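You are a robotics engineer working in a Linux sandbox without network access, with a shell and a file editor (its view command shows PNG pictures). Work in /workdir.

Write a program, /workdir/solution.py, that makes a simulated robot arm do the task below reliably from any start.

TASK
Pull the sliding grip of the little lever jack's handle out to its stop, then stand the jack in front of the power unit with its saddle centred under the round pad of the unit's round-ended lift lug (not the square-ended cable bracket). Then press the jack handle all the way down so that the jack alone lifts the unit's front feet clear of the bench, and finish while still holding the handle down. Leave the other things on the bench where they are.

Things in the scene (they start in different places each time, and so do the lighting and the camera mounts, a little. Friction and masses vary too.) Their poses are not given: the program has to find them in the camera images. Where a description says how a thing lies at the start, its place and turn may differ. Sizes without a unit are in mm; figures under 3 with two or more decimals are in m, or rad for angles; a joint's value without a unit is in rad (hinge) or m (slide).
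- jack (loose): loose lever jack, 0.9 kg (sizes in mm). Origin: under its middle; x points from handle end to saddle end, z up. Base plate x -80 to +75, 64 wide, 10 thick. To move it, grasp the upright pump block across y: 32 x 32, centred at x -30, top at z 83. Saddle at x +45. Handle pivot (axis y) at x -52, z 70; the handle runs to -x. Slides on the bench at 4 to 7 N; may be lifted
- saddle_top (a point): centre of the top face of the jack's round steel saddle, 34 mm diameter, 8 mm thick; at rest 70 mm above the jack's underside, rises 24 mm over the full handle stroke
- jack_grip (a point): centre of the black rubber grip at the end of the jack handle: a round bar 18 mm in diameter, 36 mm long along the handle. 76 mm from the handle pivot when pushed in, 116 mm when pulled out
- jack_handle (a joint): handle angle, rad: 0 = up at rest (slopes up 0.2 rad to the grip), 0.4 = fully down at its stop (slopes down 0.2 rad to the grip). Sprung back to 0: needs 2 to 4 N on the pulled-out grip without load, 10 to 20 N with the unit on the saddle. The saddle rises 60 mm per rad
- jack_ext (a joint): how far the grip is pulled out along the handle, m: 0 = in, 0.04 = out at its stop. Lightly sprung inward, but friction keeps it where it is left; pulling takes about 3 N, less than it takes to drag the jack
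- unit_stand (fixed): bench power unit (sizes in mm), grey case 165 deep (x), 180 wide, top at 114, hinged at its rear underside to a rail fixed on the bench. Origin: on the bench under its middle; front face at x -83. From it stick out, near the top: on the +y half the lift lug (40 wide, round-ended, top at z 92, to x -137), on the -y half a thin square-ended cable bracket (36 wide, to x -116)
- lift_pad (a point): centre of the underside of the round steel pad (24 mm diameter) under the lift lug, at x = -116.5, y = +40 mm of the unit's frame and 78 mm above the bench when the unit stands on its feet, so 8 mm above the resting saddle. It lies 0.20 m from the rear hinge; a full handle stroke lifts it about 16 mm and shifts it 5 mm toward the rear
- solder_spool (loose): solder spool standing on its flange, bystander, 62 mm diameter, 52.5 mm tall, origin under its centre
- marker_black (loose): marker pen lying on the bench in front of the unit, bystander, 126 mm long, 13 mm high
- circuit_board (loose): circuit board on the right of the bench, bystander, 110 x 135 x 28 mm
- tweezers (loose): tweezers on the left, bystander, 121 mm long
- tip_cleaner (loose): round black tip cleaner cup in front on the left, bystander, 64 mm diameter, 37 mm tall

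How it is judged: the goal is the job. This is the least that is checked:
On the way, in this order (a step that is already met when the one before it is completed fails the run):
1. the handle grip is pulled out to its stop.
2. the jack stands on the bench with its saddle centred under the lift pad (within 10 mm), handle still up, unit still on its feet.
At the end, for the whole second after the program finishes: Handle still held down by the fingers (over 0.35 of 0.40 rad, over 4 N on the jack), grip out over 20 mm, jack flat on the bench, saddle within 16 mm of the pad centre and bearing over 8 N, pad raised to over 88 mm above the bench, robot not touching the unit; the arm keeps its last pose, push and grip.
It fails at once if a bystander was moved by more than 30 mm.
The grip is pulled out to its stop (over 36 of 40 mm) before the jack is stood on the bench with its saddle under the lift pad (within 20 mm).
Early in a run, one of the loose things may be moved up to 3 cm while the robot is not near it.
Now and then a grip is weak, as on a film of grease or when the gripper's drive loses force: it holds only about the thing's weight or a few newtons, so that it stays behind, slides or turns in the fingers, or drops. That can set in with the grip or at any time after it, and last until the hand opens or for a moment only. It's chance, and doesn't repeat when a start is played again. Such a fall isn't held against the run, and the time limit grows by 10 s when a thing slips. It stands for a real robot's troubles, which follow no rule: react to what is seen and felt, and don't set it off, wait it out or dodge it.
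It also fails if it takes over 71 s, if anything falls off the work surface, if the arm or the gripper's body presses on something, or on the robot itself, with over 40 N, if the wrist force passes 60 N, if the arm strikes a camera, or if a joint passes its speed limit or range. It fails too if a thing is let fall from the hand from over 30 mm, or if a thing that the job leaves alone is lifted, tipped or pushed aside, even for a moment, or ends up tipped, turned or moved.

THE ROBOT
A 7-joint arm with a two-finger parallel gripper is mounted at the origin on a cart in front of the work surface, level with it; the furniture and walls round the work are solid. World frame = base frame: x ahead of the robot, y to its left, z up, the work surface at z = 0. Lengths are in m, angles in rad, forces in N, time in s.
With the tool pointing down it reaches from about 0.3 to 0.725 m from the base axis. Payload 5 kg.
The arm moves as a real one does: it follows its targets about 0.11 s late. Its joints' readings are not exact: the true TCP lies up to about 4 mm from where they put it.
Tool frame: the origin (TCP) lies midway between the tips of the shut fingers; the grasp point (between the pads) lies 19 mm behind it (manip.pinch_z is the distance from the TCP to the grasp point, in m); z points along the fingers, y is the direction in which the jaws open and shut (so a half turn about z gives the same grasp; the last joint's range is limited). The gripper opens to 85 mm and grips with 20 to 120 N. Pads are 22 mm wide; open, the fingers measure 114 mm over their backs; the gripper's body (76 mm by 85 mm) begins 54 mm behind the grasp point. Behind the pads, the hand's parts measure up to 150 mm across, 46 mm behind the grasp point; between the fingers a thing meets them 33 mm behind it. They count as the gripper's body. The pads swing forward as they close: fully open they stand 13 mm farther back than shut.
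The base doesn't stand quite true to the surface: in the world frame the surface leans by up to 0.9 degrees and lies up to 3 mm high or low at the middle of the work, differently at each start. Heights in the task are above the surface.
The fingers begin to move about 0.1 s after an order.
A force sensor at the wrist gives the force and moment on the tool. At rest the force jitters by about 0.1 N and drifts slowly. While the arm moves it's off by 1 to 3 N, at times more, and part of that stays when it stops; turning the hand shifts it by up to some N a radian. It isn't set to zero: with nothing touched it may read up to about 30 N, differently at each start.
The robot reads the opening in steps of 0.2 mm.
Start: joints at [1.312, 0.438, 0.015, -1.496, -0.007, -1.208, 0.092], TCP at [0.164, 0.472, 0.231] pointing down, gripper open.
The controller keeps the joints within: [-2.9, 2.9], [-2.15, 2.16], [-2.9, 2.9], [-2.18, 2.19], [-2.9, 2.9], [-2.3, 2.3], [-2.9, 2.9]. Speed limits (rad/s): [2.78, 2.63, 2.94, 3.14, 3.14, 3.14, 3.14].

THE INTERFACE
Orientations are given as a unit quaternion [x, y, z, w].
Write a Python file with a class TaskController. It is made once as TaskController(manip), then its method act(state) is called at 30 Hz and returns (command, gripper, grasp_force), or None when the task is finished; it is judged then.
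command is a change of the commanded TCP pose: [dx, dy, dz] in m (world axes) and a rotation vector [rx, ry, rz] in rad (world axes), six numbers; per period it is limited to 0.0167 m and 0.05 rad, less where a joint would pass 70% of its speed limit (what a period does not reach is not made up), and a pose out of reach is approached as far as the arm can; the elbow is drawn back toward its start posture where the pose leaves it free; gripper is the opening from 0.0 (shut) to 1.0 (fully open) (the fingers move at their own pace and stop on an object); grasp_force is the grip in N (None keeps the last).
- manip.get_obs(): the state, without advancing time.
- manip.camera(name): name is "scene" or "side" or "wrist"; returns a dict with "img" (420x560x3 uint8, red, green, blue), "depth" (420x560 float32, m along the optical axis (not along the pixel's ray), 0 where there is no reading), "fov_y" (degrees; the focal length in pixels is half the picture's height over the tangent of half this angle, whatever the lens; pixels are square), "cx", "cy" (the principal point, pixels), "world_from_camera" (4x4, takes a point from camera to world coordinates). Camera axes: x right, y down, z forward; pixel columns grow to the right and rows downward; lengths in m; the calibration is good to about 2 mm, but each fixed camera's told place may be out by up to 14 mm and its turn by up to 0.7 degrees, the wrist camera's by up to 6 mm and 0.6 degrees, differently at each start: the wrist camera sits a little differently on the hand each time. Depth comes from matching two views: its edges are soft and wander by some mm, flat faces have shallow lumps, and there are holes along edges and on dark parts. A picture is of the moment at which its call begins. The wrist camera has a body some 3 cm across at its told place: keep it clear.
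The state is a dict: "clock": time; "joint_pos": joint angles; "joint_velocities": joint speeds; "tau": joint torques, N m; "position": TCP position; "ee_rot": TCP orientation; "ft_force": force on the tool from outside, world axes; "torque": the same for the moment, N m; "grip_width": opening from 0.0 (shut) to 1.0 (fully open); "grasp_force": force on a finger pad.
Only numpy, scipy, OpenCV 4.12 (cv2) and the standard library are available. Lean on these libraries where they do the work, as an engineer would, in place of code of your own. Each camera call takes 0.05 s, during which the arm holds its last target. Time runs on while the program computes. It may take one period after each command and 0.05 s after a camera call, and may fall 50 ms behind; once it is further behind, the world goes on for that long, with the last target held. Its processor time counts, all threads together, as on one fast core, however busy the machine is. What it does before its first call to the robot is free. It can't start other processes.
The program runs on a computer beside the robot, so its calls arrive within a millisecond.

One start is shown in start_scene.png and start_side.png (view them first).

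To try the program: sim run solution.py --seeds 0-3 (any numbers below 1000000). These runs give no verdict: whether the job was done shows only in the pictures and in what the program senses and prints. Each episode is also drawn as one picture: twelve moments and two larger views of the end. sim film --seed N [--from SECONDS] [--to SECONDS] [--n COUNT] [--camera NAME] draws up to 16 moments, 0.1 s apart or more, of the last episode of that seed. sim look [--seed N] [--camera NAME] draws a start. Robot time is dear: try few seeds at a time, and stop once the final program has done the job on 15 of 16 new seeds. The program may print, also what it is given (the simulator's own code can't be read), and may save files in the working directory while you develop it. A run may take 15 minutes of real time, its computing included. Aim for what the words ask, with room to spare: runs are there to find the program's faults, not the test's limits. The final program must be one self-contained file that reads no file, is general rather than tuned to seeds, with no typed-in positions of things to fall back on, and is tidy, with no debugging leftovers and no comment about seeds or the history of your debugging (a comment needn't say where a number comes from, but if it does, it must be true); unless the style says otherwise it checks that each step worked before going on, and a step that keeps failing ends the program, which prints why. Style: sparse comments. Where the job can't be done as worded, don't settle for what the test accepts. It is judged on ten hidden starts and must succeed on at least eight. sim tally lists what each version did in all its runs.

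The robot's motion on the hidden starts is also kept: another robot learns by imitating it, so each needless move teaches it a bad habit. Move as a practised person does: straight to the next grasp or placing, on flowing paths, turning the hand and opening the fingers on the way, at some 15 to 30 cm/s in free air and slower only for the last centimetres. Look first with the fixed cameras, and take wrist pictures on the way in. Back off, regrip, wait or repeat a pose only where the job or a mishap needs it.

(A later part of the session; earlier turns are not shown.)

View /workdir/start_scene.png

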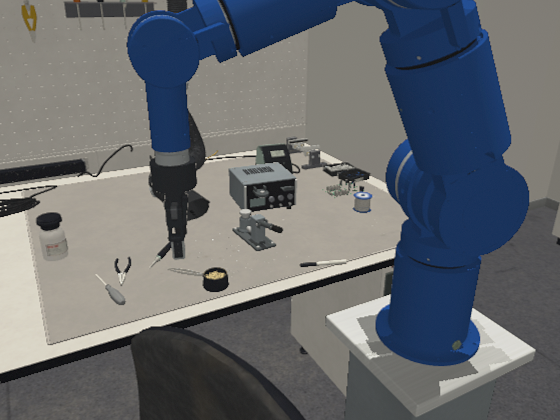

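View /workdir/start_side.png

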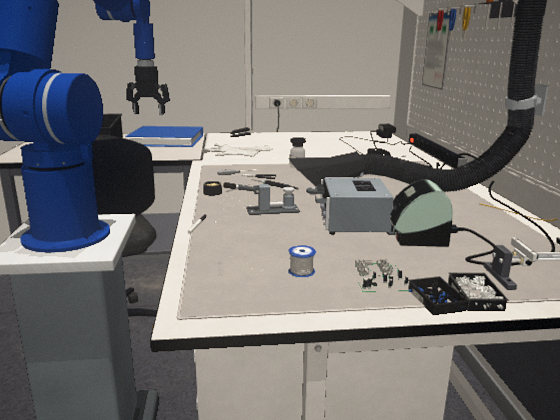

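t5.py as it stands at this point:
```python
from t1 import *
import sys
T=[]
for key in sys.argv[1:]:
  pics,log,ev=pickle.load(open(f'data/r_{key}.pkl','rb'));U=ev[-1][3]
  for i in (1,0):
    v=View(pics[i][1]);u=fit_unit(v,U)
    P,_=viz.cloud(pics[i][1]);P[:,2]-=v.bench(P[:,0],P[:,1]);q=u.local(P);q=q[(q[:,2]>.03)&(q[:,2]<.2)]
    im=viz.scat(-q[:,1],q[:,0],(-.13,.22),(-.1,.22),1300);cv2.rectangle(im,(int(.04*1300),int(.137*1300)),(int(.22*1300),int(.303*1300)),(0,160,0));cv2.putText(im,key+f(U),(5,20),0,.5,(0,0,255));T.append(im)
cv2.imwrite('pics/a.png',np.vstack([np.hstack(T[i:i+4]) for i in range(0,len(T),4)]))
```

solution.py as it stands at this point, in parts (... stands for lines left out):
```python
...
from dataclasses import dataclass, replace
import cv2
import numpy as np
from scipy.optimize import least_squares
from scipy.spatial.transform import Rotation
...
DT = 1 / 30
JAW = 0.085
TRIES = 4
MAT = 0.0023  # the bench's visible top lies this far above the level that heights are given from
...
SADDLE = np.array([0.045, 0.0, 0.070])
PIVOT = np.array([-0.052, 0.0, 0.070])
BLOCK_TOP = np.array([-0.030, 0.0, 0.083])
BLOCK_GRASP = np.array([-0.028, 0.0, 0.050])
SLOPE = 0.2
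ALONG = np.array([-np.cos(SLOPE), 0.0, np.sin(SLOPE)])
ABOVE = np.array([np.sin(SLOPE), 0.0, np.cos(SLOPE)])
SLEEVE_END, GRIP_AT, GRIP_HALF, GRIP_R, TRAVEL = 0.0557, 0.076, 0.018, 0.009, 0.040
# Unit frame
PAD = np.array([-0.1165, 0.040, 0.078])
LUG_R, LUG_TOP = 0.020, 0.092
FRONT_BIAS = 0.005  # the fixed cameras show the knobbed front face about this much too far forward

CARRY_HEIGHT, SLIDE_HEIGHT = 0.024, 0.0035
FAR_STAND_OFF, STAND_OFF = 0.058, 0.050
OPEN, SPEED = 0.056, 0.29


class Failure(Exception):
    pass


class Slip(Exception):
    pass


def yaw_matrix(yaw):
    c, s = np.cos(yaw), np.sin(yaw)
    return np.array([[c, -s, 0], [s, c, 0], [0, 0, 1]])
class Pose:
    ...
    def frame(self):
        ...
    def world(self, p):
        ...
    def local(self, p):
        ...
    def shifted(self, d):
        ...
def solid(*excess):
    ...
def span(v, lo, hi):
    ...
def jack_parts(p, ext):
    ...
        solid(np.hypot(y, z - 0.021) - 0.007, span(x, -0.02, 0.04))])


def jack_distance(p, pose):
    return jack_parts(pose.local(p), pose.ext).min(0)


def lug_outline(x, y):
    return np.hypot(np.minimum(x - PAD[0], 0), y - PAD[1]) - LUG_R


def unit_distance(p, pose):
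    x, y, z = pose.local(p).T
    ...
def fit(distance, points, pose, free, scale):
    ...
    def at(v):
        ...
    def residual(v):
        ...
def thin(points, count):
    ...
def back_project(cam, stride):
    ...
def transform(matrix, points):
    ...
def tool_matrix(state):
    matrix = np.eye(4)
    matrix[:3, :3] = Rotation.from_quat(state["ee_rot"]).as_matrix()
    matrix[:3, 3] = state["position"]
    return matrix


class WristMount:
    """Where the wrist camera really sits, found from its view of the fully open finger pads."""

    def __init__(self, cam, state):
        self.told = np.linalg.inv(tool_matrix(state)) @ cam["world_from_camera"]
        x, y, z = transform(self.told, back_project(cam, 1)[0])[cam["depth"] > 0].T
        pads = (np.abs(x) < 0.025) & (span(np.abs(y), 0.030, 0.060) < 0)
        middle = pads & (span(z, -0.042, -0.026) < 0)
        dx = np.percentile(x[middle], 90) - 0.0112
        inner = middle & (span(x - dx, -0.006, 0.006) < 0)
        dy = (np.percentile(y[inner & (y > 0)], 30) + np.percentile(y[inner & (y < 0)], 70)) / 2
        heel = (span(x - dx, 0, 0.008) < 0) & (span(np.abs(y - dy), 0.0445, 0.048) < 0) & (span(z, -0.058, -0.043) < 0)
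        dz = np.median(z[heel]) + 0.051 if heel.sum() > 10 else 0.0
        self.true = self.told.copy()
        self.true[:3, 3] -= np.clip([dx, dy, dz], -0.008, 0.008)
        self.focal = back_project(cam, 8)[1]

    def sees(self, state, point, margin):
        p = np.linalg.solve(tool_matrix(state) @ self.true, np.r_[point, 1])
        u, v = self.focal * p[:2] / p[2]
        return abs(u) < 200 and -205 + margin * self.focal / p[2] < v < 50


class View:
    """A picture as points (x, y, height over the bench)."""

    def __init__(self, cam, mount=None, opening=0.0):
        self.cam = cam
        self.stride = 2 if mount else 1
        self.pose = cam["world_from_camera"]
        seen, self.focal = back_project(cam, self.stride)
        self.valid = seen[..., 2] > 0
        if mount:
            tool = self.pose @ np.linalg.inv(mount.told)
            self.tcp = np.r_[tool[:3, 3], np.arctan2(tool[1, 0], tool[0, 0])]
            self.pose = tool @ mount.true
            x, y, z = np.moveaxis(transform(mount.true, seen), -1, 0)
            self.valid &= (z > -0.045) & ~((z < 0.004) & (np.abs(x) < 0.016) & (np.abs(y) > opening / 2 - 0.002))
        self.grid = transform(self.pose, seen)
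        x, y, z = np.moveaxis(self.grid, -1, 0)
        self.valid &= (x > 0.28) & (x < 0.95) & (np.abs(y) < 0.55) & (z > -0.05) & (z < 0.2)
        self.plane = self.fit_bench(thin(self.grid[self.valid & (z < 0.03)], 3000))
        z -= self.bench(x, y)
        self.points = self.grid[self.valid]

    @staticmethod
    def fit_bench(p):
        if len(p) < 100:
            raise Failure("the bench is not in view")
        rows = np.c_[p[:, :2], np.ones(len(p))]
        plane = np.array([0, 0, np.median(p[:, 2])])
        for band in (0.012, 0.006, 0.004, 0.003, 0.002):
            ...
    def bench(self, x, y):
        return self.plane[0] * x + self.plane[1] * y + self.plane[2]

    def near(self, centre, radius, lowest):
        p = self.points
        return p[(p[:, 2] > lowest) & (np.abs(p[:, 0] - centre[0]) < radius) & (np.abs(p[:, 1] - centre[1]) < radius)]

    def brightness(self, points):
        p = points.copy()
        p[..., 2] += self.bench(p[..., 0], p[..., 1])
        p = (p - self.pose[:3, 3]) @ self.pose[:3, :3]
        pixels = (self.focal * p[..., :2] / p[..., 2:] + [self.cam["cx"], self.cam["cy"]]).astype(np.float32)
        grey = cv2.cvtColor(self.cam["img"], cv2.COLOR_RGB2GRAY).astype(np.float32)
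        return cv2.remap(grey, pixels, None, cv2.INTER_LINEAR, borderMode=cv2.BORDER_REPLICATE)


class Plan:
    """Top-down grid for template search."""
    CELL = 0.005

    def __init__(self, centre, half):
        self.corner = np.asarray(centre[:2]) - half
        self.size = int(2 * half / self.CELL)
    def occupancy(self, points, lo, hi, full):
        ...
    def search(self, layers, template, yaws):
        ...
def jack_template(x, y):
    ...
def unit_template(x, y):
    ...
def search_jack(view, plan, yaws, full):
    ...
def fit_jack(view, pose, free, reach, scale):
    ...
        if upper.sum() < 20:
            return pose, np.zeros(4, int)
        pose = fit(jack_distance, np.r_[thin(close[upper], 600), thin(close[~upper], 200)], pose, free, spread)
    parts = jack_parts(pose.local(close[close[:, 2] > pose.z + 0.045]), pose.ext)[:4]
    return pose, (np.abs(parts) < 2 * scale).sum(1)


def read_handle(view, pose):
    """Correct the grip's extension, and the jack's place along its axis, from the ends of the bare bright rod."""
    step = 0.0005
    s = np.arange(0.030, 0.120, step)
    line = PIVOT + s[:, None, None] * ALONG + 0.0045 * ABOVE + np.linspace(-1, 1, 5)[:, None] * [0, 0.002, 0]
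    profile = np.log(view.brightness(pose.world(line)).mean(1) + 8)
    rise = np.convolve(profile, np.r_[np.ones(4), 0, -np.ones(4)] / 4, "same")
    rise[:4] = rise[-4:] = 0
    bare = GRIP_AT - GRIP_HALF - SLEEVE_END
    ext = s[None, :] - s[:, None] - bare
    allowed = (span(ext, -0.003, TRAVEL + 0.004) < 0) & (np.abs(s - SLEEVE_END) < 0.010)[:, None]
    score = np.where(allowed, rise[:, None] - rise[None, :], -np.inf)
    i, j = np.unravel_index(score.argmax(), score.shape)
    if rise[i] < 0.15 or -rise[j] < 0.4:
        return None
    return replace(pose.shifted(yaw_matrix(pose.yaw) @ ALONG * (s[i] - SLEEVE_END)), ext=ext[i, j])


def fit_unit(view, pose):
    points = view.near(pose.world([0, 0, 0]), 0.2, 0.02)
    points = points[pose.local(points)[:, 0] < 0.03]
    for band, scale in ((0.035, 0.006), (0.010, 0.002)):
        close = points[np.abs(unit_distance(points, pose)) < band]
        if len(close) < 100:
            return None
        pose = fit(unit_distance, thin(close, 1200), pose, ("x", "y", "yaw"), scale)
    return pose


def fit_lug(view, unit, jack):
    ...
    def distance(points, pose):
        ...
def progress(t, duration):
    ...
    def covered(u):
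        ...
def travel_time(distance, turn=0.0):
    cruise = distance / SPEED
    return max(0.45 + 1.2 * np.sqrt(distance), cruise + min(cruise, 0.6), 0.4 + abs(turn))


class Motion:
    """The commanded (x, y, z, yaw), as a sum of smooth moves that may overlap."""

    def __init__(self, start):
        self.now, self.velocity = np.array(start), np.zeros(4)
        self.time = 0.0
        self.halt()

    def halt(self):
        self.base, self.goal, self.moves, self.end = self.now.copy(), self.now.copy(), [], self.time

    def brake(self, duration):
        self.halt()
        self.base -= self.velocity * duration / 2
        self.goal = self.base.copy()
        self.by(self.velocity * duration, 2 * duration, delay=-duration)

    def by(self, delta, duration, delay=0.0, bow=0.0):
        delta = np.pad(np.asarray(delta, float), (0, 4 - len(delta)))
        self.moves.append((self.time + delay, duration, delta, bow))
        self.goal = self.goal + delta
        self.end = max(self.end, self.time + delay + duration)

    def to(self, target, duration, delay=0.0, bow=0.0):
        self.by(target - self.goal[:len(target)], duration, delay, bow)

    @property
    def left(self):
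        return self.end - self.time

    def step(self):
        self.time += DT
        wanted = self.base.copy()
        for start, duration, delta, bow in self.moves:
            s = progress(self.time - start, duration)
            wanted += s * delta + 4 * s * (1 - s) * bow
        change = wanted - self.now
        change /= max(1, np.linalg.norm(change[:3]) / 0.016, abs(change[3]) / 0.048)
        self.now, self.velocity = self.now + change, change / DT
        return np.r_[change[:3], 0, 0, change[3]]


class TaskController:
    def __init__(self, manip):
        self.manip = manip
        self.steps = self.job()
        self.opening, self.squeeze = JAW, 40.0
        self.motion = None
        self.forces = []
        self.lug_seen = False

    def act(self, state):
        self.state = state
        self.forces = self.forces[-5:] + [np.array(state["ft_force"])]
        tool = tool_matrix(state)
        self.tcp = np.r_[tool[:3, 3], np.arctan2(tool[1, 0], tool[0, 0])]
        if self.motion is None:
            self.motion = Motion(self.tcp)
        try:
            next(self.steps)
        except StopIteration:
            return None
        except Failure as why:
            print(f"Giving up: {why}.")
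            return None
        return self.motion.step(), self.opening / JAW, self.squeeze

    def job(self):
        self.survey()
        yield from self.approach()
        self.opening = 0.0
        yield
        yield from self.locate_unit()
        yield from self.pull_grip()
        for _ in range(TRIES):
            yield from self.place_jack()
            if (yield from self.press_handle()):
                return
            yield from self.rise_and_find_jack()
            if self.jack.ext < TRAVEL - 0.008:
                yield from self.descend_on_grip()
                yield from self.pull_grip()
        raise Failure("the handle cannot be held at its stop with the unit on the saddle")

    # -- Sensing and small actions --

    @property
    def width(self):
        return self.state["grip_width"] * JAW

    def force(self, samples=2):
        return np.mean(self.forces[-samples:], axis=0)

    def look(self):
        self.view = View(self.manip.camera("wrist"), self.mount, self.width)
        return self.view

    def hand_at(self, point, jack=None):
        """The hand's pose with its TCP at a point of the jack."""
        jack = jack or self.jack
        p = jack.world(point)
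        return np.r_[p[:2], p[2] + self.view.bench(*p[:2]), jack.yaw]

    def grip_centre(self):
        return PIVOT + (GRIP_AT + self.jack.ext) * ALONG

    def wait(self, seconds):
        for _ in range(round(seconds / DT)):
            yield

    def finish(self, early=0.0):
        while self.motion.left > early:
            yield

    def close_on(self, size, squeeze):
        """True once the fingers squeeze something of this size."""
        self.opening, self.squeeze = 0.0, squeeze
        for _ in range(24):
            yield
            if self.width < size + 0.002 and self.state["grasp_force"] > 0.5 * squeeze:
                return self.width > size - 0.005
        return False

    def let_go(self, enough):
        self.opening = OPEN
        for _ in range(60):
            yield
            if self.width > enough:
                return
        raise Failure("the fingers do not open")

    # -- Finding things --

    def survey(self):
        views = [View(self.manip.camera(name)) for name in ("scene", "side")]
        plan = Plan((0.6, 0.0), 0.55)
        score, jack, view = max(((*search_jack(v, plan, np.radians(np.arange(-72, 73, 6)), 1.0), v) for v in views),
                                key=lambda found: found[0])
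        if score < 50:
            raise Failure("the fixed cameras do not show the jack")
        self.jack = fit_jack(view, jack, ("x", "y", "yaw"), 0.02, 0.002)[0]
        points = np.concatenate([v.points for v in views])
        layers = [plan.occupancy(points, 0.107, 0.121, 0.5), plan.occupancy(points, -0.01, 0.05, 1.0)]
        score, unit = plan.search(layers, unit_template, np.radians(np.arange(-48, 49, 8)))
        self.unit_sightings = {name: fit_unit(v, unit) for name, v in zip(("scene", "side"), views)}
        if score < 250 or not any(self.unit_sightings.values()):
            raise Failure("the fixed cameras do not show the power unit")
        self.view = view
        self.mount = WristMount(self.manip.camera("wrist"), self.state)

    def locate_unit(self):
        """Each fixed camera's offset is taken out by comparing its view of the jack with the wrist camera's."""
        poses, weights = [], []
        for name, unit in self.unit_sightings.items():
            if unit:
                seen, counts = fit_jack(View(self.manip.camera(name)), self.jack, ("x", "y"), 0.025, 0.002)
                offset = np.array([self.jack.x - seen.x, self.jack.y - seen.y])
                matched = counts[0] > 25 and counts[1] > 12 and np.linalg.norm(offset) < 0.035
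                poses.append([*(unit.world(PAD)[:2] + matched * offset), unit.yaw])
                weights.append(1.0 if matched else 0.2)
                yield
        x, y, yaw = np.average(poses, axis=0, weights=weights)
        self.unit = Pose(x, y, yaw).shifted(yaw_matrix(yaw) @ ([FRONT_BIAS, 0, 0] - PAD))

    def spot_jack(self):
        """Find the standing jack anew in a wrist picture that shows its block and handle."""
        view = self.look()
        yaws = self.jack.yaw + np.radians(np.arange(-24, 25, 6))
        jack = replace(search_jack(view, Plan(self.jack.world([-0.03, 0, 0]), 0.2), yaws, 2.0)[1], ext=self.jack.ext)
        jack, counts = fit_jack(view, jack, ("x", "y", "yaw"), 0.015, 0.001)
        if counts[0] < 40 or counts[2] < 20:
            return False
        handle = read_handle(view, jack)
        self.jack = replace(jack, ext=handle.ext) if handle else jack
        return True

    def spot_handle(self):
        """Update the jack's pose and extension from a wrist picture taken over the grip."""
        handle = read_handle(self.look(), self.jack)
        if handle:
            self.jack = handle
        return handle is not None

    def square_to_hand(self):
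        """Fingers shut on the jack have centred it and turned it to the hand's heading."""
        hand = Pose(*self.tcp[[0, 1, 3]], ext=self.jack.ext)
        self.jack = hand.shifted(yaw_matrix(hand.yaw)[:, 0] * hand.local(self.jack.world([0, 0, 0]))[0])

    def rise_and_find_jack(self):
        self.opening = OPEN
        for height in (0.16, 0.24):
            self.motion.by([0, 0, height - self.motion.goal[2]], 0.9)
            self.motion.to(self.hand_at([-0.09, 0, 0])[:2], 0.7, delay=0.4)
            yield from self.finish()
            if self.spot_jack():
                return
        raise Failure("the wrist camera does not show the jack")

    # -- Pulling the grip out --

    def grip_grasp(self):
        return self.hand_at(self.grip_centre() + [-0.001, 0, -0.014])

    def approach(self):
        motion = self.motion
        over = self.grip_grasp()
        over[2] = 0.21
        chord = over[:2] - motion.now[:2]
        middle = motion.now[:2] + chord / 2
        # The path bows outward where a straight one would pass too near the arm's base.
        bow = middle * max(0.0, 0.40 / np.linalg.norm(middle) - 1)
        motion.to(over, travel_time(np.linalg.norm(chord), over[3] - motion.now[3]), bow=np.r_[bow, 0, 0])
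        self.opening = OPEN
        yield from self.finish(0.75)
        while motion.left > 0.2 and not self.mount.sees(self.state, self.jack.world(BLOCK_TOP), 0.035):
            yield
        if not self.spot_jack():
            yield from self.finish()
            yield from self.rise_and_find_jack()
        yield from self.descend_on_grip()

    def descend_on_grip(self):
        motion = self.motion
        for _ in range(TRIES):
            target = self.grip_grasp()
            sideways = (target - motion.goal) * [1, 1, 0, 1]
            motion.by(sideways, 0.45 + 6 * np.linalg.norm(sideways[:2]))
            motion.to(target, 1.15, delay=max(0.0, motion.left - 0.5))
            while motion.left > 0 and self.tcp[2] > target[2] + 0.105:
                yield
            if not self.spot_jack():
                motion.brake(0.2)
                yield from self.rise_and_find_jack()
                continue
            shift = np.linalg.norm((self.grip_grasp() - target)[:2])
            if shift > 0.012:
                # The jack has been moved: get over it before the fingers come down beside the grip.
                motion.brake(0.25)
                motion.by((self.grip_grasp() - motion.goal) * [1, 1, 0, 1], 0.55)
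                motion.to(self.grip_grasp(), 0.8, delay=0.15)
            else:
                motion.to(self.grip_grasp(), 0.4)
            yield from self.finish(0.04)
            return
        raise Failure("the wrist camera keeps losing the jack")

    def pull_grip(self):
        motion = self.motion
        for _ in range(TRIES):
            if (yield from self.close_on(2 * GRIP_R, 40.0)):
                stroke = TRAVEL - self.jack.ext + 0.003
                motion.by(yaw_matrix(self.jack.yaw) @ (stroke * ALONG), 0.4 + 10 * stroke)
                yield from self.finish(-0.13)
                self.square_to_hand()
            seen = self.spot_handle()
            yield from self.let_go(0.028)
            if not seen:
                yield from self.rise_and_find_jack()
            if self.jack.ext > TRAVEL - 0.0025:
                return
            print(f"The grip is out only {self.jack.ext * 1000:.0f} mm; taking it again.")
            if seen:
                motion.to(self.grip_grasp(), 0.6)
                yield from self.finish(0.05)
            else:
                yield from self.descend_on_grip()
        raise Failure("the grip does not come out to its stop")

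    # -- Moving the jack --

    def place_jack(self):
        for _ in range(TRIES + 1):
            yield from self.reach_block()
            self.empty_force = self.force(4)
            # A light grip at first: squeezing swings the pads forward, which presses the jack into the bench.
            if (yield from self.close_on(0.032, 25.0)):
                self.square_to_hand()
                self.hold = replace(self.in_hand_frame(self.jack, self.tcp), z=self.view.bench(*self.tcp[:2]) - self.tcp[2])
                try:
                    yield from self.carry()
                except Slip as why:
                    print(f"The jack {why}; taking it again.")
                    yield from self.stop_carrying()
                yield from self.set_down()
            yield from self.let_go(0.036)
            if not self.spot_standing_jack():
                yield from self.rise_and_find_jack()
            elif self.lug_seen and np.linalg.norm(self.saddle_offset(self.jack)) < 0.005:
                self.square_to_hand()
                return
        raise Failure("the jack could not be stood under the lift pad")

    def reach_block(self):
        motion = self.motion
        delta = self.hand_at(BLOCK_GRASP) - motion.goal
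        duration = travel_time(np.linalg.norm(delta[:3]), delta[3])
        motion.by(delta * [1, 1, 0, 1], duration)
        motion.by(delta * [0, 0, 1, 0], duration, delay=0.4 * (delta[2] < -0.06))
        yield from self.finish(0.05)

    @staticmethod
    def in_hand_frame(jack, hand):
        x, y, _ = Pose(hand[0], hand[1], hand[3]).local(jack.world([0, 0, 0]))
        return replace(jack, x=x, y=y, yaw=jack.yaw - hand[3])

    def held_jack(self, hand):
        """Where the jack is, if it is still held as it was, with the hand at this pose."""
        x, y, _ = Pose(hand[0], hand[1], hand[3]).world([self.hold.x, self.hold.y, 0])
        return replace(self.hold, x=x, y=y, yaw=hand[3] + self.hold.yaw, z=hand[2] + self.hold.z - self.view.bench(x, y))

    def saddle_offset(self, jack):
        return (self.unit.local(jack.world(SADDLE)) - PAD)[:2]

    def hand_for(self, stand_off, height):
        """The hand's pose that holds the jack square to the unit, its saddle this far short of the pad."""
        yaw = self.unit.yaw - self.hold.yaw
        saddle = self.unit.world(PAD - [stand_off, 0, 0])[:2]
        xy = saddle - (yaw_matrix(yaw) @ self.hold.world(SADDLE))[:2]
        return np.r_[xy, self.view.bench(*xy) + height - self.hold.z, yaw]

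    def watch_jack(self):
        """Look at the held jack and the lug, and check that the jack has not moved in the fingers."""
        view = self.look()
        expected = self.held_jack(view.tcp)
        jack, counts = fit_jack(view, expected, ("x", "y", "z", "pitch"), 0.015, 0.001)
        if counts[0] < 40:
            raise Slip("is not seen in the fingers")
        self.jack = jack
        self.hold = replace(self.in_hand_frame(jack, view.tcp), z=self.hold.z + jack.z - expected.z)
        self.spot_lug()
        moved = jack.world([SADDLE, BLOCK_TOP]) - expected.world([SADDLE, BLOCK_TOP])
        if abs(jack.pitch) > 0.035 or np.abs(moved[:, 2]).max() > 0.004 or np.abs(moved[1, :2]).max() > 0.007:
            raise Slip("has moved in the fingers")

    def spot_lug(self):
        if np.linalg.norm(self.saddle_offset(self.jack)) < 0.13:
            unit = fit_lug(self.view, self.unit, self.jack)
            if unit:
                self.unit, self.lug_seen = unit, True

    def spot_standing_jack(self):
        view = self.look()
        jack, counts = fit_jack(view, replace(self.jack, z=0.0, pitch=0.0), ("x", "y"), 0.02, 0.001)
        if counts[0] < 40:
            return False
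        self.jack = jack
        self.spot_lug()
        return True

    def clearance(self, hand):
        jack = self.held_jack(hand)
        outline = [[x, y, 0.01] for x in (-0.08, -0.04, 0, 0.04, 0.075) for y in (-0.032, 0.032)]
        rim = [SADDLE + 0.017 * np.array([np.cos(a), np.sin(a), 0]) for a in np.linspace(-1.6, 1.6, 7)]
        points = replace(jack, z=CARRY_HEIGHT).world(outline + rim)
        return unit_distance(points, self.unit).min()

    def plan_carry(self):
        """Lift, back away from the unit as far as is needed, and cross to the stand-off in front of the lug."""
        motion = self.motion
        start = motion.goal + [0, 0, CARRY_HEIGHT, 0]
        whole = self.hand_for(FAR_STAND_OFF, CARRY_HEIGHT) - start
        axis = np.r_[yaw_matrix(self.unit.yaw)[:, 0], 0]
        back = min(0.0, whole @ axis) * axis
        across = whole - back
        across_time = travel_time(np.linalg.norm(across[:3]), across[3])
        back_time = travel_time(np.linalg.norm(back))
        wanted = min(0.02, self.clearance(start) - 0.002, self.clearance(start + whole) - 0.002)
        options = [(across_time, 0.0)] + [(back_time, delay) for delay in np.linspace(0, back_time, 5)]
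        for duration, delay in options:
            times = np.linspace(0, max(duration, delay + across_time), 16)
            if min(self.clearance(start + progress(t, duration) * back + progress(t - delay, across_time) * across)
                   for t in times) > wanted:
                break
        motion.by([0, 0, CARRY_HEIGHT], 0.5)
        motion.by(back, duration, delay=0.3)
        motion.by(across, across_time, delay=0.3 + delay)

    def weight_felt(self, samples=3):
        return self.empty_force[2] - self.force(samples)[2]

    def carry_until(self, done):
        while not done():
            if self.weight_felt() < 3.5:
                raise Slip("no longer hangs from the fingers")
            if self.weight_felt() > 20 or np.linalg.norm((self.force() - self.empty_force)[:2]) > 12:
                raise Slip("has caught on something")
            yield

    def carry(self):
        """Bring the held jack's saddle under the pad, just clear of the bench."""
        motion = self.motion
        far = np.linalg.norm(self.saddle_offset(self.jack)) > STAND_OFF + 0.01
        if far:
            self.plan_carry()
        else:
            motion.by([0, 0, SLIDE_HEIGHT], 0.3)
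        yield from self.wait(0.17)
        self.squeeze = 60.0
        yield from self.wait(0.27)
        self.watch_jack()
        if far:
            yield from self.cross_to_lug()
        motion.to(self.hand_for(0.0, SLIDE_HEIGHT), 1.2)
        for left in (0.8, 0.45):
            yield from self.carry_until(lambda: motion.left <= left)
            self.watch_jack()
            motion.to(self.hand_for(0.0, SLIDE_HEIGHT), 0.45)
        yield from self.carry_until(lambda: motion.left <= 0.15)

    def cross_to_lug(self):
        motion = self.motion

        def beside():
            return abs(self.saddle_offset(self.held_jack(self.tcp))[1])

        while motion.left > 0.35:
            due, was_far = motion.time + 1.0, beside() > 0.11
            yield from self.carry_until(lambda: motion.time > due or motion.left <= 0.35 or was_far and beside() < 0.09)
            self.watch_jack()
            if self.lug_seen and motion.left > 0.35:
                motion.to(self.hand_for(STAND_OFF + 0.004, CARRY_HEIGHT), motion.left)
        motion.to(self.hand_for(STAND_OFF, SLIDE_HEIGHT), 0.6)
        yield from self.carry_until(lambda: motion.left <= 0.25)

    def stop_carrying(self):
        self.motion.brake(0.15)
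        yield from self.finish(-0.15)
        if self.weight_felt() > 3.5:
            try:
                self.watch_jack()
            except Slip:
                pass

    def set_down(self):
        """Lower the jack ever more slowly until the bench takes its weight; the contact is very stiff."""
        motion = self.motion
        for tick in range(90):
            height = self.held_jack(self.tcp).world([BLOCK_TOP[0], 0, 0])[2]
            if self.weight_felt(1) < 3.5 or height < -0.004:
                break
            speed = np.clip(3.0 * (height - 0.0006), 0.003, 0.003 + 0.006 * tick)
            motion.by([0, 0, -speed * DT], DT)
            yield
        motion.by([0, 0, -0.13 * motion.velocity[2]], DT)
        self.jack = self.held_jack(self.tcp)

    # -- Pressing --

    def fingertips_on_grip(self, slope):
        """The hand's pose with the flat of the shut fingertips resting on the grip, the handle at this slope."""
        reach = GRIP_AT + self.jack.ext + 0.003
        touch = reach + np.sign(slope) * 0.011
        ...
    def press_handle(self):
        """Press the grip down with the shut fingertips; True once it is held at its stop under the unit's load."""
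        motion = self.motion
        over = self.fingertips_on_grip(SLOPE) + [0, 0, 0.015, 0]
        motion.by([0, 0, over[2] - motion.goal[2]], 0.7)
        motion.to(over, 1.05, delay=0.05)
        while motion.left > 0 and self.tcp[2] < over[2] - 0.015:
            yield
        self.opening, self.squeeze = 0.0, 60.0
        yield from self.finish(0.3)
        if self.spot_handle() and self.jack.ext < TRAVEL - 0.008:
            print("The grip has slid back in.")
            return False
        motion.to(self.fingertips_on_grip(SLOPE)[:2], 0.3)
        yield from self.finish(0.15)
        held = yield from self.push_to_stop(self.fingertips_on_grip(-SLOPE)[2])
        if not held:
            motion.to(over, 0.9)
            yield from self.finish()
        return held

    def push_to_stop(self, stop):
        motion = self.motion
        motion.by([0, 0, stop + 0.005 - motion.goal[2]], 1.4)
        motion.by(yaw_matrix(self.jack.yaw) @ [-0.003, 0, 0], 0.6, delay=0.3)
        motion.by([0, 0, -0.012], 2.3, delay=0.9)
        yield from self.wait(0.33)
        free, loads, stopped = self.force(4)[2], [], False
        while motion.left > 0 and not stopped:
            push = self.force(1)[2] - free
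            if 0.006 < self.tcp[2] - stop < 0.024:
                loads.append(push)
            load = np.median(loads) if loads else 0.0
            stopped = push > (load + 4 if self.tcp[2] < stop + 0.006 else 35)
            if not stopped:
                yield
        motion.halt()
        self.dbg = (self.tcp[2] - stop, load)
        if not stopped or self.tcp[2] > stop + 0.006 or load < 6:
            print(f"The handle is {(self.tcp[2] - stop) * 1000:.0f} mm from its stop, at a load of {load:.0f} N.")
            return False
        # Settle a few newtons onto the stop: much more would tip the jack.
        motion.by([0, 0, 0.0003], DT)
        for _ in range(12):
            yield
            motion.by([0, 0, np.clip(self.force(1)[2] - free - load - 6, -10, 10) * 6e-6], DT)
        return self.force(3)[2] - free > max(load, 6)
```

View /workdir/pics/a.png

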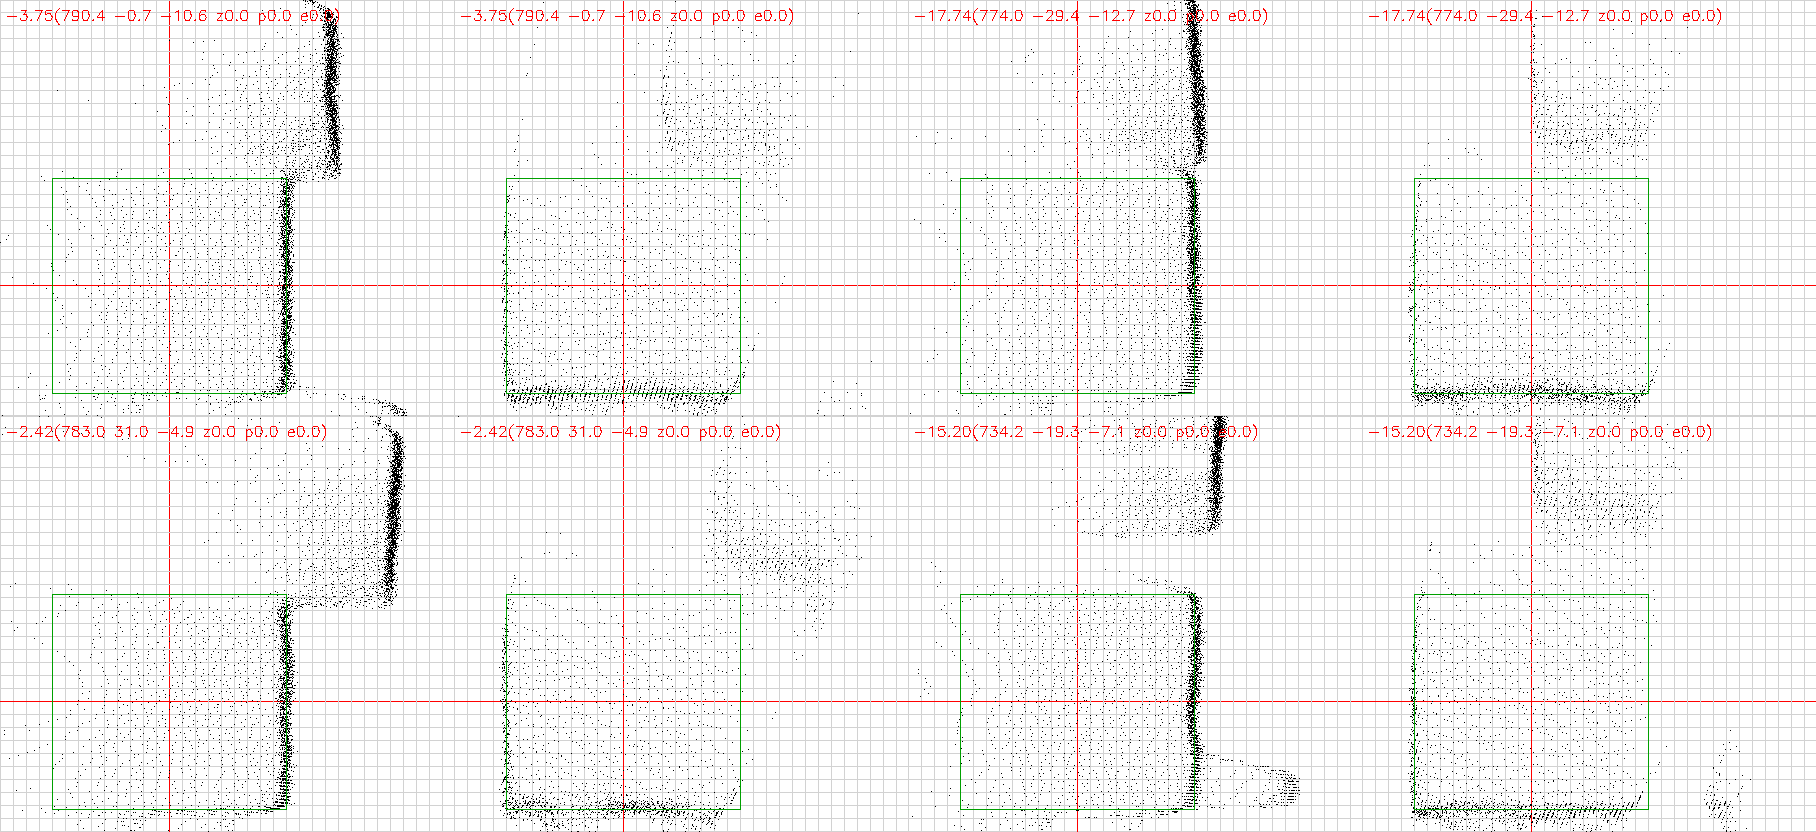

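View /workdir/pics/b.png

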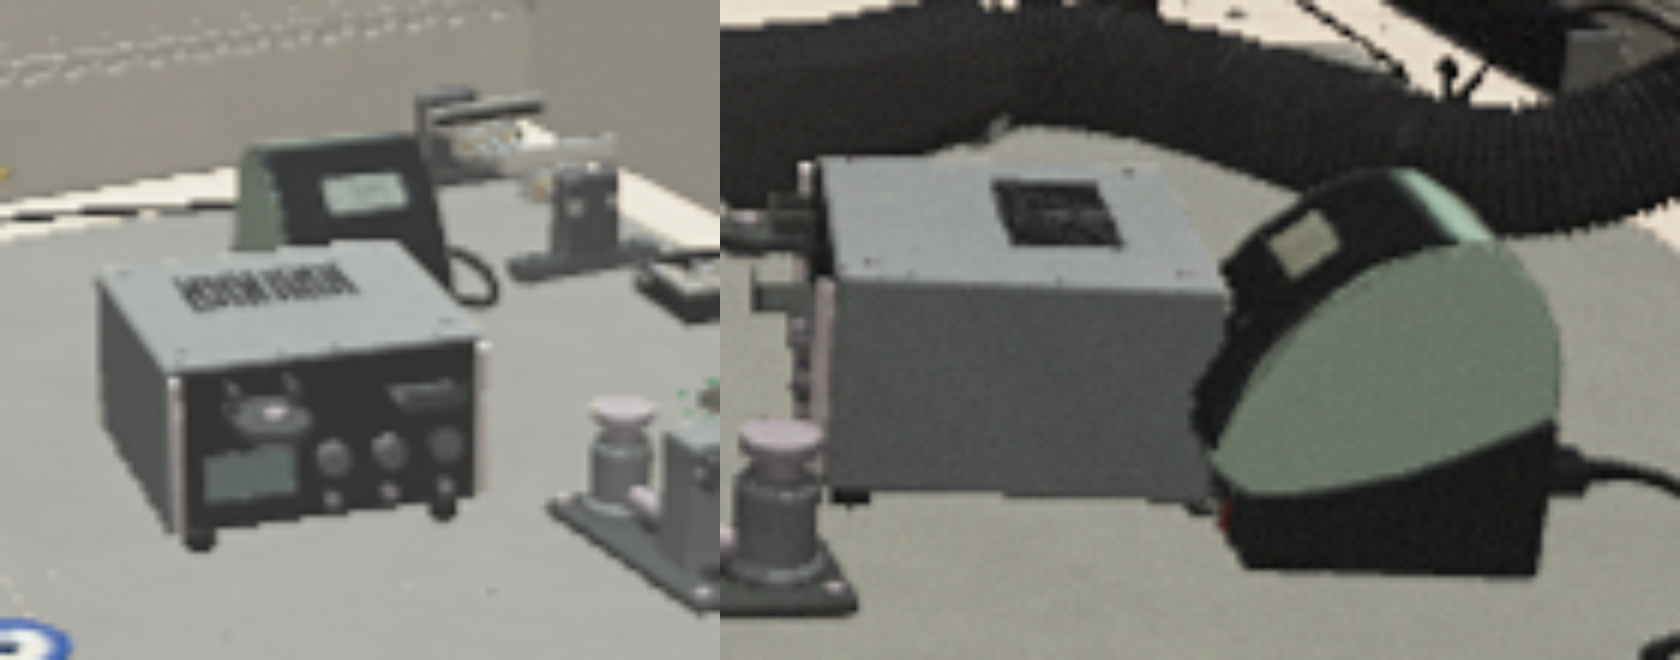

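```bash
cd /workdir; python3 - <<'E'
s=open('solution.py').read()
def R(a,b):
    global s
    assert s.count(a)==1,a
    s=s.replace(a,b)
def between(a,b,new):
    global s
    i=s.index(a);j=s.index(b,i) if b else len(s)
    s=s[:i]+new+s[j:]
R("OPEN, SPEED = 0.056, 0.29\n","""OPEN, SPEED = 0.056, 0.29
PRESS_LIMIT = 46.0

# Where the jack may come down before it slides in: the saddle's offset from the pad and the jack's turn.
CENTRED = (0.0, 0.0, 0.0)
LANDINGS = [(-STAND_OFF * np.cos(bearing), STAND_OFF * np.sin(bearing), turn)
            for bearing in (0, -0.4, 0.4, -0.8, 0.8) for turn in (0, -0.17, 0.17, -0.35, 0.35)]
""")
R('''def lug_outline(''','''def plate_gap(points, pose):
    """Least distance in plan from the jack's base plate to any of the points."""
    x, y, _ = pose.local(points).T
    return solid(span(x, -0.080, 0.075), np.abs(y) - 0.032).min(initial=1.0)


def lug_outline(''')
between("    def brightness(","class Plan",'''    def sample(self, points):
        """The brightness seen toward each point, and how far the measured surface is from it."""
        p = points.copy()
        p[..., 2] += self.bench(p[..., 0], p[..., 1])
        p = (p - self.pose[:3, 3]) @ self.pose[:3, :3]
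        pixels = (self.focal * p[..., :2] / p[..., 2:] + [self.cam["cx"], self.cam["cy"]]).astype(np.float32)
        grey = cv2.cvtColor(self.cam["img"], cv2.COLOR_RGB2GRAY).astype(np.float32)
        depth = cv2.remap(self.cam["depth"], pixels, None, cv2.INTER_NEAREST)
        return (cv2.remap(grey, pixels, None, cv2.INTER_LINEAR, borderMode=cv2.BORDER_REPLICATE),
                np.where(depth > 0, np.abs(depth - p[..., 2]), 0))

    def obstacles(self, jack):
        """Points on the things that lie on the bench around the jack."""
        height = np.ascontiguousarray(self.grid[..., 2])
        x, y, _ = np.moveaxis(jack.local(self.grid), -1, 0)
        mask = self.valid & (span(height, 0.008, 0.06) < 0) & ((span(x, -0.2, 0.09) > 0) | (np.abs(y) > 0.045))
        mask &= np.abs(cv2.Laplacian(cv2.medianBlur(height, 3), -1)) < 0.01
        return thin(self.grid[cv2.morphologyEx(mask.astype(np.uint8), cv2.MORPH_OPEN, np.ones((3, 3))) > 0], 800)


''')
between("def read_handle(","def fit_unit(",'''def read_handle(view, pose, reach):
    """Correct the grip's extension, and the jack's place along its axis, from the ends of the bare bright rod."""
    s = np.arange(0.005, 0.155, 0.0005)
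    line = PIVOT + s[:, None, None] * ALONG + 0.0045 * ABOVE + np.linspace(-1, 1, 5)[:, None] * [0, 0.002, 0]
    brightness, miss = view.sample(pose.world(line))
    rise = np.convolve(np.log(brightness.mean(1) + 8), np.r_[np.ones(4), 0, -np.ones(4)] / 4, "same")
    on_handle = np.convolve((miss > 0.018).mean(1), np.ones(33) / 33, "same") < 0.25
    ext = s[None, :] - s[:, None] - (GRIP_AT - GRIP_HALF - SLEEVE_END)
    allowed = (span(ext, -0.001, TRAVEL + 0.005) < 0) & on_handle & (on_handle & (np.abs(s - SLEEVE_END) < reach))[:, None]
    score = np.where(allowed & (rise > 0.15)[:, None] & (rise < -0.4), rise[:, None] - rise, 0)
    i, j = np.unravel_index(score.argmax(), score.shape)
    if score[i, j] == 0:
        return None
    return replace(pose.shifted(yaw_matrix(pose.yaw) @ ALONG * (s[i] - SLEEVE_END)), ext=ext[i, j])


def find_handle(view, pose):
    """The jack's pose and extension from a close view of its handle, which may have been shifted a few cm."""
    x, y, _ = pose.local(view.near(pose.world(PIVOT), 0.1, 0.072)).T
    across = y[(span(x, -0.108, -0.070) < 0) & (np.abs(y) < 0.045)]
    if len(across) < 30:
        return None
    if abs(np.median(across)) > 0.003:
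        pose = pose.shifted(yaw_matrix(pose.yaw)[:, 1] * np.median(across))
    pose = read_handle(view, pose, 0.036)
    return pose and read_handle(view, pose, 0.008)


''')
R("        self.lug_seen = False\n\n    def act","        self.lug_seen = False\n        self.unit = None\n        self.obstacles = np.empty((0, 3))\n\n    def act")
R("        self.opening = 0.0\n        yield\n        yield from self.locate_unit()\n","")
R('raise Failure("the handle cannot be held at its stop with the unit on the saddle")','raise Failure("pressing the handle does not lift the unit")')
R('''        handle = read_handle(view, jack)
        self.jack = replace(jack, ext=handle.ext) if handle else jack
''','''        handle = read_handle(view, jack, 0.008)
        self.jack = replace(jack, ext=handle.ext) if handle else jack
        self.note_obstacles()
''')
R("        handle = read_handle(self.look(), self.jack)\n","        handle = find_handle(self.look(), self.jack)\n")
R("    def square_to_hand(",'''    def note_obstacles(self):
        self.obstacles = np.r_[self.obstacles, self.view.obstacles(self.jack)]

    def square_to_hand(''')
R("            yield from self.finish(0.04)\n            return\n","            yield from self.finish(0.1)\n            return\n")
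between("    def pull_grip(","    # -- Moving the jack",'''    def pull_grip(self):
        motion = self.motion
        for _ in range(TRIES + 2):
            if not (yield from self.line_up_on_grip()):
                yield from self.rise_and_find_jack()
                yield from self.descend_on_grip()
                continue
            if (yield from self.close_on(2 * GRIP_R, 40.0)):
                yield from self.draw_grip_out()
            seen = self.spot_handle()
            self.opening = OPEN
            if seen and self.jack.ext > TRAVEL - 0.0025:
                if self.unit is None:
                    yield from self.locate_unit()
                yield from self.let_go(0.028)
                return
            print("The grip is not at its stop; taking it again.")
            yield from self.let_go(0.045)
            if seen:
                motion.to(self.grip_grasp(), 0.6)
                yield from self.finish(0.1)
        raise Failure("the grip does not come out to its stop")

    def line_up_on_grip(self):
        """A last look before closing, since the jack may have been moved; False unless the grip is between the fingers."""
        if not self.spot_handle():
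            return False
        shift = yaw_matrix(-self.jack.yaw) @ (self.grip_grasp() - self.motion.goal)[:3]
        if abs(shift[1]) > 0.018:
            return False
        if np.linalg.norm(shift) > 0.005:
            self.motion.to(self.grip_grasp(), 0.6)
            yield from self.finish(0.05)
        yield
        return True

    def draw_grip_out(self):
        motion = self.motion
        stroke = max(TRAVEL - self.jack.ext, 0) + 0.003
        motion.by(yaw_matrix(self.jack.yaw) @ (stroke * ALONG), 0.4 + 10 * stroke)
        while motion.left > -0.13:
            yield
            if self.width < 2 * GRIP_R - 0.003:
                motion.brake(0.1)
                yield from self.finish(-0.13)
        self.square_to_hand()

''')
between("    def place_jack(","    @staticmethod\n    def in_hand",'''    def place_jack(self):
        for _ in range(TRIES + 1):
            if not (yield from self.reach_block()):
                yield from self.rise_and_find_jack()
                continue
            self.empty_force = self.force(4)
            # A light grip at first: squeezing swings the pads forward, which presses the jack into the bench.
            if (yield from self.close_on(0.032, 25.0)):
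                self.square_to_hand()
                self.hold = replace(self.in_hand_frame(self.jack, self.tcp), z=self.view.bench(*self.tcp[:2]) - self.tcp[2])
                try:
                    yield from self.carry()
                except Slip as why:
                    print(f"The jack {why}; taking it again.")
                    yield from self.stop_carrying()
                yield from self.set_down()
            yield from self.let_go(0.036)
            if not self.spot_standing_jack():
                yield from self.rise_and_find_jack()
            elif self.lug_seen and np.linalg.norm(self.saddle_offset(self.jack)) < 0.005:
                self.square_to_hand()
                return
        raise Failure("the jack could not be stood under the lift pad")

    def reach_block(self):
        """Bring the open fingers beside the pump block; False if it is not there."""
        motion = self.motion
        for _ in range(2):
            delta = self.hand_at(BLOCK_GRASP) - motion.goal
            duration = travel_time(np.linalg.norm(delta[:3]), delta[3])
            motion.by(delta * [1, 1, 0, 1], duration)
            motion.by(delta * [0, 0, 1, 0], duration, delay=0.4 * (delta[2] < -0.06))
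            yield from self.finish(0.1)
            if not self.spot_standing_jack():
                return False
            yield
            if np.linalg.norm((self.hand_at(BLOCK_GRASP) - motion.goal)[:2]) < 0.006:
                return True
        return False

''')
between("    def hand_for(","    def watch_jack(",'''    def jack_at(self, spot):
        """The jack's pose with its saddle offset from the pad, and itself turned from the unit, as spot says."""
        yaw = self.unit.yaw + spot[2]
        x, y, _ = self.unit.world(PAD + [spot[0], spot[1], 0]) - yaw_matrix(yaw) @ SADDLE
        return Pose(x, y, yaw)

    def hand_for(self, spot, height):
        jack = self.jack_at(spot)
        yaw = jack.yaw - self.hold.yaw
        xy = (jack.world(SADDLE) - yaw_matrix(yaw) @ self.hold.world(SADDLE))[:2]
        return np.r_[xy, self.view.bench(*xy) + height - self.hold.z, yaw]

''')
R('''            raise Slip("has moved in the fingers")
''','''            raise Slip("has moved in the fingers")
        self.note_obstacles()
''')
R('''("x", "y"), 0.02, 0.001)
        if counts[0] < 40:''','''("x", "y"), 0.03, 0.001)
        if counts[0] < 100:''')
between("    def plan_carry(","    def weight_felt(",'''    def bystanders(self):
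        """The obstacle points that are not on the unit."""
        return self.obstacles[unit_distance(self.obstacles, self.unit) > 0.035]

    def choose_landing(self):
        """The landing nearest to straight ahead whose way in is clear of bystanders, and whether any lie near."""
        points = self.bystanders()
        points = thin(points[np.linalg.norm(points - self.unit.world(PAD), axis=1) < 0.26], 500)

        def gap(spot):
            return min(plate_gap(points, self.jack_at(share * np.array(spot))) for share in (1, 0.7, 0.4))

        straight = gap(LANDINGS[0])
        if straight > 0.015:
            return LANDINGS[0], straight < 0.04
        return max(LANDINGS, key=lambda spot: min(gap(spot), 0.015) - 0.08 * abs(spot[1]) - 0.012 * abs(spot[2])), True

    def plan_carry(self):
        """Lift, back away from the unit as far as is needed, and cross to the front of the lug; returns the height."""
        motion = self.motion
        start = motion.goal + [0, 0, CARRY_HEIGHT, 0]
        whole = self.hand_for((-FAR_STAND_OFF, *self.choose_landing()[0][1:]), CARRY_HEIGHT) - start
        axis = np.r_[yaw_matrix(self.unit.yaw)[:, 0], 0]
        back = min(0.0, whole @ axis) * axis
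        across = whole - back
        across_time = travel_time(np.linalg.norm(across[:3]), across[3])
        back_time = travel_time(np.linalg.norm(back))
        wanted = min(0.02, self.clearance(start) - 0.002, self.clearance(start + whole) - 0.002)
        for duration, delay in [(across_time, 0.0)] + [(back_time, delay) for delay in np.linspace(0, back_time, 5)]:
            path = [start + progress(t, duration) * back + progress(t - delay, across_time) * across
                    for t in np.linspace(0, max(duration, delay + across_time), 16)]
            if min(map(self.clearance, path)) > wanted:
                break
        tall = self.bystanders()
        tall = tall[tall[:, 2] > CARRY_HEIGHT - 0.004]
        in_the_way = min(plate_gap(tall, self.held_jack(hand)) for hand in path) < 0.005
        height, lift_time = (0.07, 0.8) if in_the_way else (CARRY_HEIGHT, 0.5)
        motion.by([0, 0, height], lift_time)
        motion.by(back, duration, delay=lift_time - 0.2)
        motion.by(across, across_time, delay=lift_time - 0.2 + delay)
        return height

''')
between("    def carry_until(","    def stop_carrying(",'''    def held_height(self):
        return self.held_jack(self.tcp).world([BLOCK_TOP[0], 0, 0])[2]

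    def carry_until(self, done):
        while not done():
            self.aloft = self.aloft + 1 if self.held_height() > 0.002 else 0
            if self.aloft > 3 and self.weight_felt() < 3.5:
                raise Slip("no longer hangs from the fingers")
            if self.weight_felt() > 20 or np.linalg.norm((self.force() - self.empty_force)[:2]) > 20:
                raise Slip("has caught on something")
            yield

    def carry(self):
        """Bring the held jack's saddle under the pad, just clear of the bench."""
        motion, started = self.motion, self.motion.time
        far = np.linalg.norm(self.saddle_offset(self.jack)) > STAND_OFF + 0.01
        if far:
            height = self.plan_carry()
        else:
            motion.by([0, 0, SLIDE_HEIGHT + 0.001], 0.3)
        self.aloft = 0
        while motion.time < started + 0.4 and self.held_height() < 0.0004:
            yield
        self.squeeze = 60.0
        yield from self.carry_until(lambda: motion.time > started + 0.45)
        self.watch_jack()
        if far:
            yield from self.cross_to_lug(height)
        way = self.hand_for(CENTRED, SLIDE_HEIGHT) - motion.goal
        motion.by(way, max(0.6 + 12 * np.linalg.norm(way[:2]), 0.6 + 2.5 * abs(way[3])))
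        for left in (0.8, 0.45):
            if motion.left > left:
                yield from self.carry_until(lambda: motion.left <= left)
                self.watch_jack()
                motion.to(self.hand_for(CENTRED, SLIDE_HEIGHT), 0.45)
        yield from self.carry_until(lambda: motion.left <= 0.2)

    def cross_to_lug(self, height):
        motion = self.motion

        def beside():
            return abs(self.saddle_offset(self.held_jack(self.tcp))[1])

        while motion.left > 0.35:
            due, was_far = motion.time + 1.0, beside() > 0.11
            yield from self.carry_until(lambda: motion.time > due or motion.left <= 0.35 or was_far and beside() < 0.09)
            self.watch_jack()
            if self.lug_seen and motion.left > 0.35:
                motion.to(self.hand_for((-STAND_OFF - 0.004, *self.choose_landing()[0][1:]), height), motion.left)
        landing, tight = self.choose_landing()
        way = self.hand_for(landing, SLIDE_HEIGHT) - motion.goal
        duration = 0.5 + 4 * np.linalg.norm(way[:2]) + abs(way[3])
        motion.by(way * [1, 1, 0, 1], duration)
        motion.by(way * [0, 0, 1, 0], 0.45 + 8 * height, delay=tight * (duration - 0.3))
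        yield from self.carry_until(lambda: motion.left <= 0.25)

''')
between("    def set_down(","    # -- Pressing",'''    def set_down(self):
        """Lower the jack to the bench. The contact is very stiff, so the hand is not sent any lower than that."""
        motion = self.motion
        if self.weight_felt() > 3.5:
            drop = max(0.0, self.held_jack(motion.goal).world([BLOCK_TOP[0], 0, 0])[2] + 0.0005)
            motion.by([0, 0, -drop], 0.45 + 20 * drop)
            while motion.left > -0.5 and self.weight_felt(1) > 3.5 and (motion.left > 0.15 or self.held_height() > 0.0015):
                yield
            if self.weight_felt(1) <= 3.5:
                motion.halt()
                motion.by([0, 0, -0.13 * motion.velocity[2]], DT)
        self.jack = self.held_jack(self.tcp)

''')
R('''        held = yield from self.push_to_stop(self.fingertips_on_grip(-SLOPE)[2])
''','''        held = yield from self.push_to_stop(self.fingertips_on_grip(-SLOPE)[2] - GIVE)
''')
R("PRESS_LIMIT = 46.0\n","PRESS_LIMIT = 46.0\nGIVE = 0.0025  # how far the loaded fingertips sink below their rigid-body height\n")
between("    def push_to_stop(",None,'''    def push_to_stop(self, stop):
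        motion = self.motion
        motion.by([0, 0, stop + 0.004 - motion.goal[2]], 1.45)
        motion.by(yaw_matrix(self.jack.yaw) @ [-0.003, 0, 0], 0.6, delay=0.3)
        motion.by([0, 0, -0.011], 2.2, delay=0.95)
        yield from self.wait(0.33)
        free, loads, creeping = self.force(4)[2], [], False
        while True:
            push, short = self.force(1)[2] - free, self.tcp[2] - stop
            if 0.003 < short < 0.028:
                loads.append(push)
            load = np.median(loads[-12:]) if loads else 0.0
            if short < 0.003 and push > load + 4 or push > PRESS_LIMIT or motion.left <= 0:
                break
            if push > 26 and not creeping:
                creeping = True
                motion.brake(0.1)
                motion.by([0, 0, stop - 0.005 - motion.goal[2]], 0.6 + max(short, 0.002) / 0.005)
            yield
        motion.halt()
        if push > PRESS_LIMIT and short > 0.003:
            raise Failure(f"the unit is blocked from rising, with the handle {short * 1000:.0f} mm short of its stop at {push:.0f} N")
        self.dbg = (round(short * 1000, 1), round(load, 1))
        if load < 6 or push < load + 3:
            print(f"The handle does not bear the unit at its stop (load {load:.0f} N); placing the jack again.")
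            return False
        # Settle a few newtons onto the stop: much more would tip the jack.
        target = min(load + 6, PRESS_LIMIT)
        motion.by([0, 0, 0.0003], DT)
        for _ in range(12):
            yield
            motion.by([0, 0, np.clip(self.force(1)[2] - free - target, -10, 10) * 6e-6], DT)
        return self.force(3)[2] - free > 0.8 * load
''')
open('solution.py','w').write(s)
E
cat > t6.py <<'E'
from t1 import *
import sys,time
for key in sys.argv[1:]:
  pics,log,ev=pickle.load(open(f'data/r_{key}.pkl','rb'));m=WristMount(pics[2][1],pics[2][2])
  for n,i,j,u in ev:
    if n=='spot_handle':
      v=View(pics[i][1],m,pics[i][2]['grip_width']*JAW);t=time.process_time();r=find_handle(v,j);t=time.process_time()-t
      errs=[]
      for d in([.03,0],[-.03,0],[0,.03],[.02,-.02],[-.02,.015]):
        q=find_handle(v,j.shifted(d));errs.append(None if not(q and r) else round(max(np.hypot(q.x-r.x,q.y-r.y),abs(q.ext-r.ext))*1e3,1))
      print(key,i,f(j),f(r),*errs,round(t,4))
E
python3 t6.py -17.74 -4.57 -15.20 0.37 -2.42 1.57 1.11 -3.75
```

```text
-17.74 7 (536.5 -336.8 9.5 z0.0 p0.0 e40.7) (536.4 -336.8 9.5 z0.0 p0.0 e40.7) 0.2 0.5 0.1 0.3 0.6 0.0023
-17.74 15 (624.5 45.4 -12.7 z0.0 p0.0 e39.7) (624.4 45.4 -12.7 z0.0 p0.0 e39.7) 2.0 1.9 2.0 2.0 2.0 0.0017
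-4.57 7 (632.0 -230.8 2.4 z0.0 p0.0 e38.7) (632.4 -230.8 2.4 z0.0 p0.0 e39.2) 1.3 1.3 0.7 0.9 0.6 0.0019
-4.57 14 (558.7 27.7 10.2 z0.0 p0.0 e39.2) (558.6 27.7 10.2 z0.0 p0.0 e39.2) 1.0 0.9 1.0 1.0 0.9 0.0015
-15.20 7 (605.9 -149.2 -3.1 z0.0 p0.0 e39.7) (605.8 -149.2 -3.1 z0.0 p0.0 e39.7) 1.6 1.6 1.7 1.7 1.2 0.0018
-15.20 14 (577.8 40.5 -7.1 z0.0 p0.0 e40.7) (577.7 40.5 -7.1 z0.0 p0.0 e40.7) 0.5 0.5 0.5 0.6 0.1 0.0017
0.37 7 (549.0 -193.4 18.3 z0.0 p0.0 e40.2) (549.0 -193.4 18.3 z0.0 p0.0 e40.2) 0.1 0.3 0.8 0.2 0.3 0.0017
0.37 14 (571.7 107.8 -5.2 z0.0 p0.0 e39.7) (571.6 107.8 -5.2 z0.0 p0.0 e39.7) 2.7 1.5 1.7 1.7 1.6 0.0016
-2.42 7 (585.1 130.3 -30.4 z0.0 p0.0 e3.2) None None None None None None 0.0011
-2.42 10 (516.7 166.6 -31.8 z0.0 p0.0 e39.7) (516.2 166.9 -31.8 z0.0 p0.0 e39.7) 0.8 0.8 0.8 0.8 2.2 0.0016
-2.42 16 (623.5 84.2 -4.9 z0.0 p0.0 e39.7) (623.4 84.2 -4.9 z0.0 p0.0 e39.7) 2.6 41.2 0.8 1.0 0.5 0.0016
1.57 7 (497.8 277.2 1.7 z0.0 p0.0 e8.7) (517.3 277.7 1.7 z0.0 p0.0 e40.2) 0.9 None 1.0 1.7 None 0.0019
1.57 15 (570.0 116.2 13.3 z0.0 p0.0 e39.2) (569.9 116.2 13.3 z0.0 p0.0 e39.2) 1.5 1.2 1.5 1.6 1.4 0.0016
1.11 7 (493.2 -397.4 -9.0 z0.0 p0.0 e39.7) (493.1 -397.4 -9.0 z0.0 p0.0 e40.2) 0.5 0.5 0.6 0.6 0.2 0.0017
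1.11 15 (518.4 106.6 -5.0 z0.0 p0.0 e39.2) (518.3 106.6 -5.0 z0.0 p0.0 e39.2) 2.6 1.4 1.7 1.8 1.4 0.0016
-3.75 7 (625.9 -149.9 1.3 z0.0 p0.0 e40.7) (625.8 -149.9 1.3 z0.0 p0.0 e40.7) 0.8 0.7 1.1 1.2 1.0 0.0016
-3.75 14 (638.8 69.2 -10.6 z0.0 p0.0 e39.7) (638.7 69.2 -10.6 z0.0 p0.0 e39.7) 2.0 1.5 1.8 2.0 1.7 0.0014
-3.75 20 (639.5 68.9 -10.6 z0.0 p0.0 e39.7) (639.4 68.9 -10.6 z0.0 p0.0 e39.7) 2.0 1.5 1.8 2.0 1.6 0.0014
-3.75 24 (638.9 69.5 -10.2 z0.0 p0.0 e39.2) (638.8 69.5 -10.2 z0.0 p0.0 e39.2) 2.2 1.5 2.0 2.1 1.6 0.0014
-3.75 30 (639.3 68.7 -10.6 z0.0 p0.0 e39.2) (639.2 68.8 -10.6 z0.0 p0.0 e39.2) 2.0 1.8 2.1 2.2 1.9 0.0014
```

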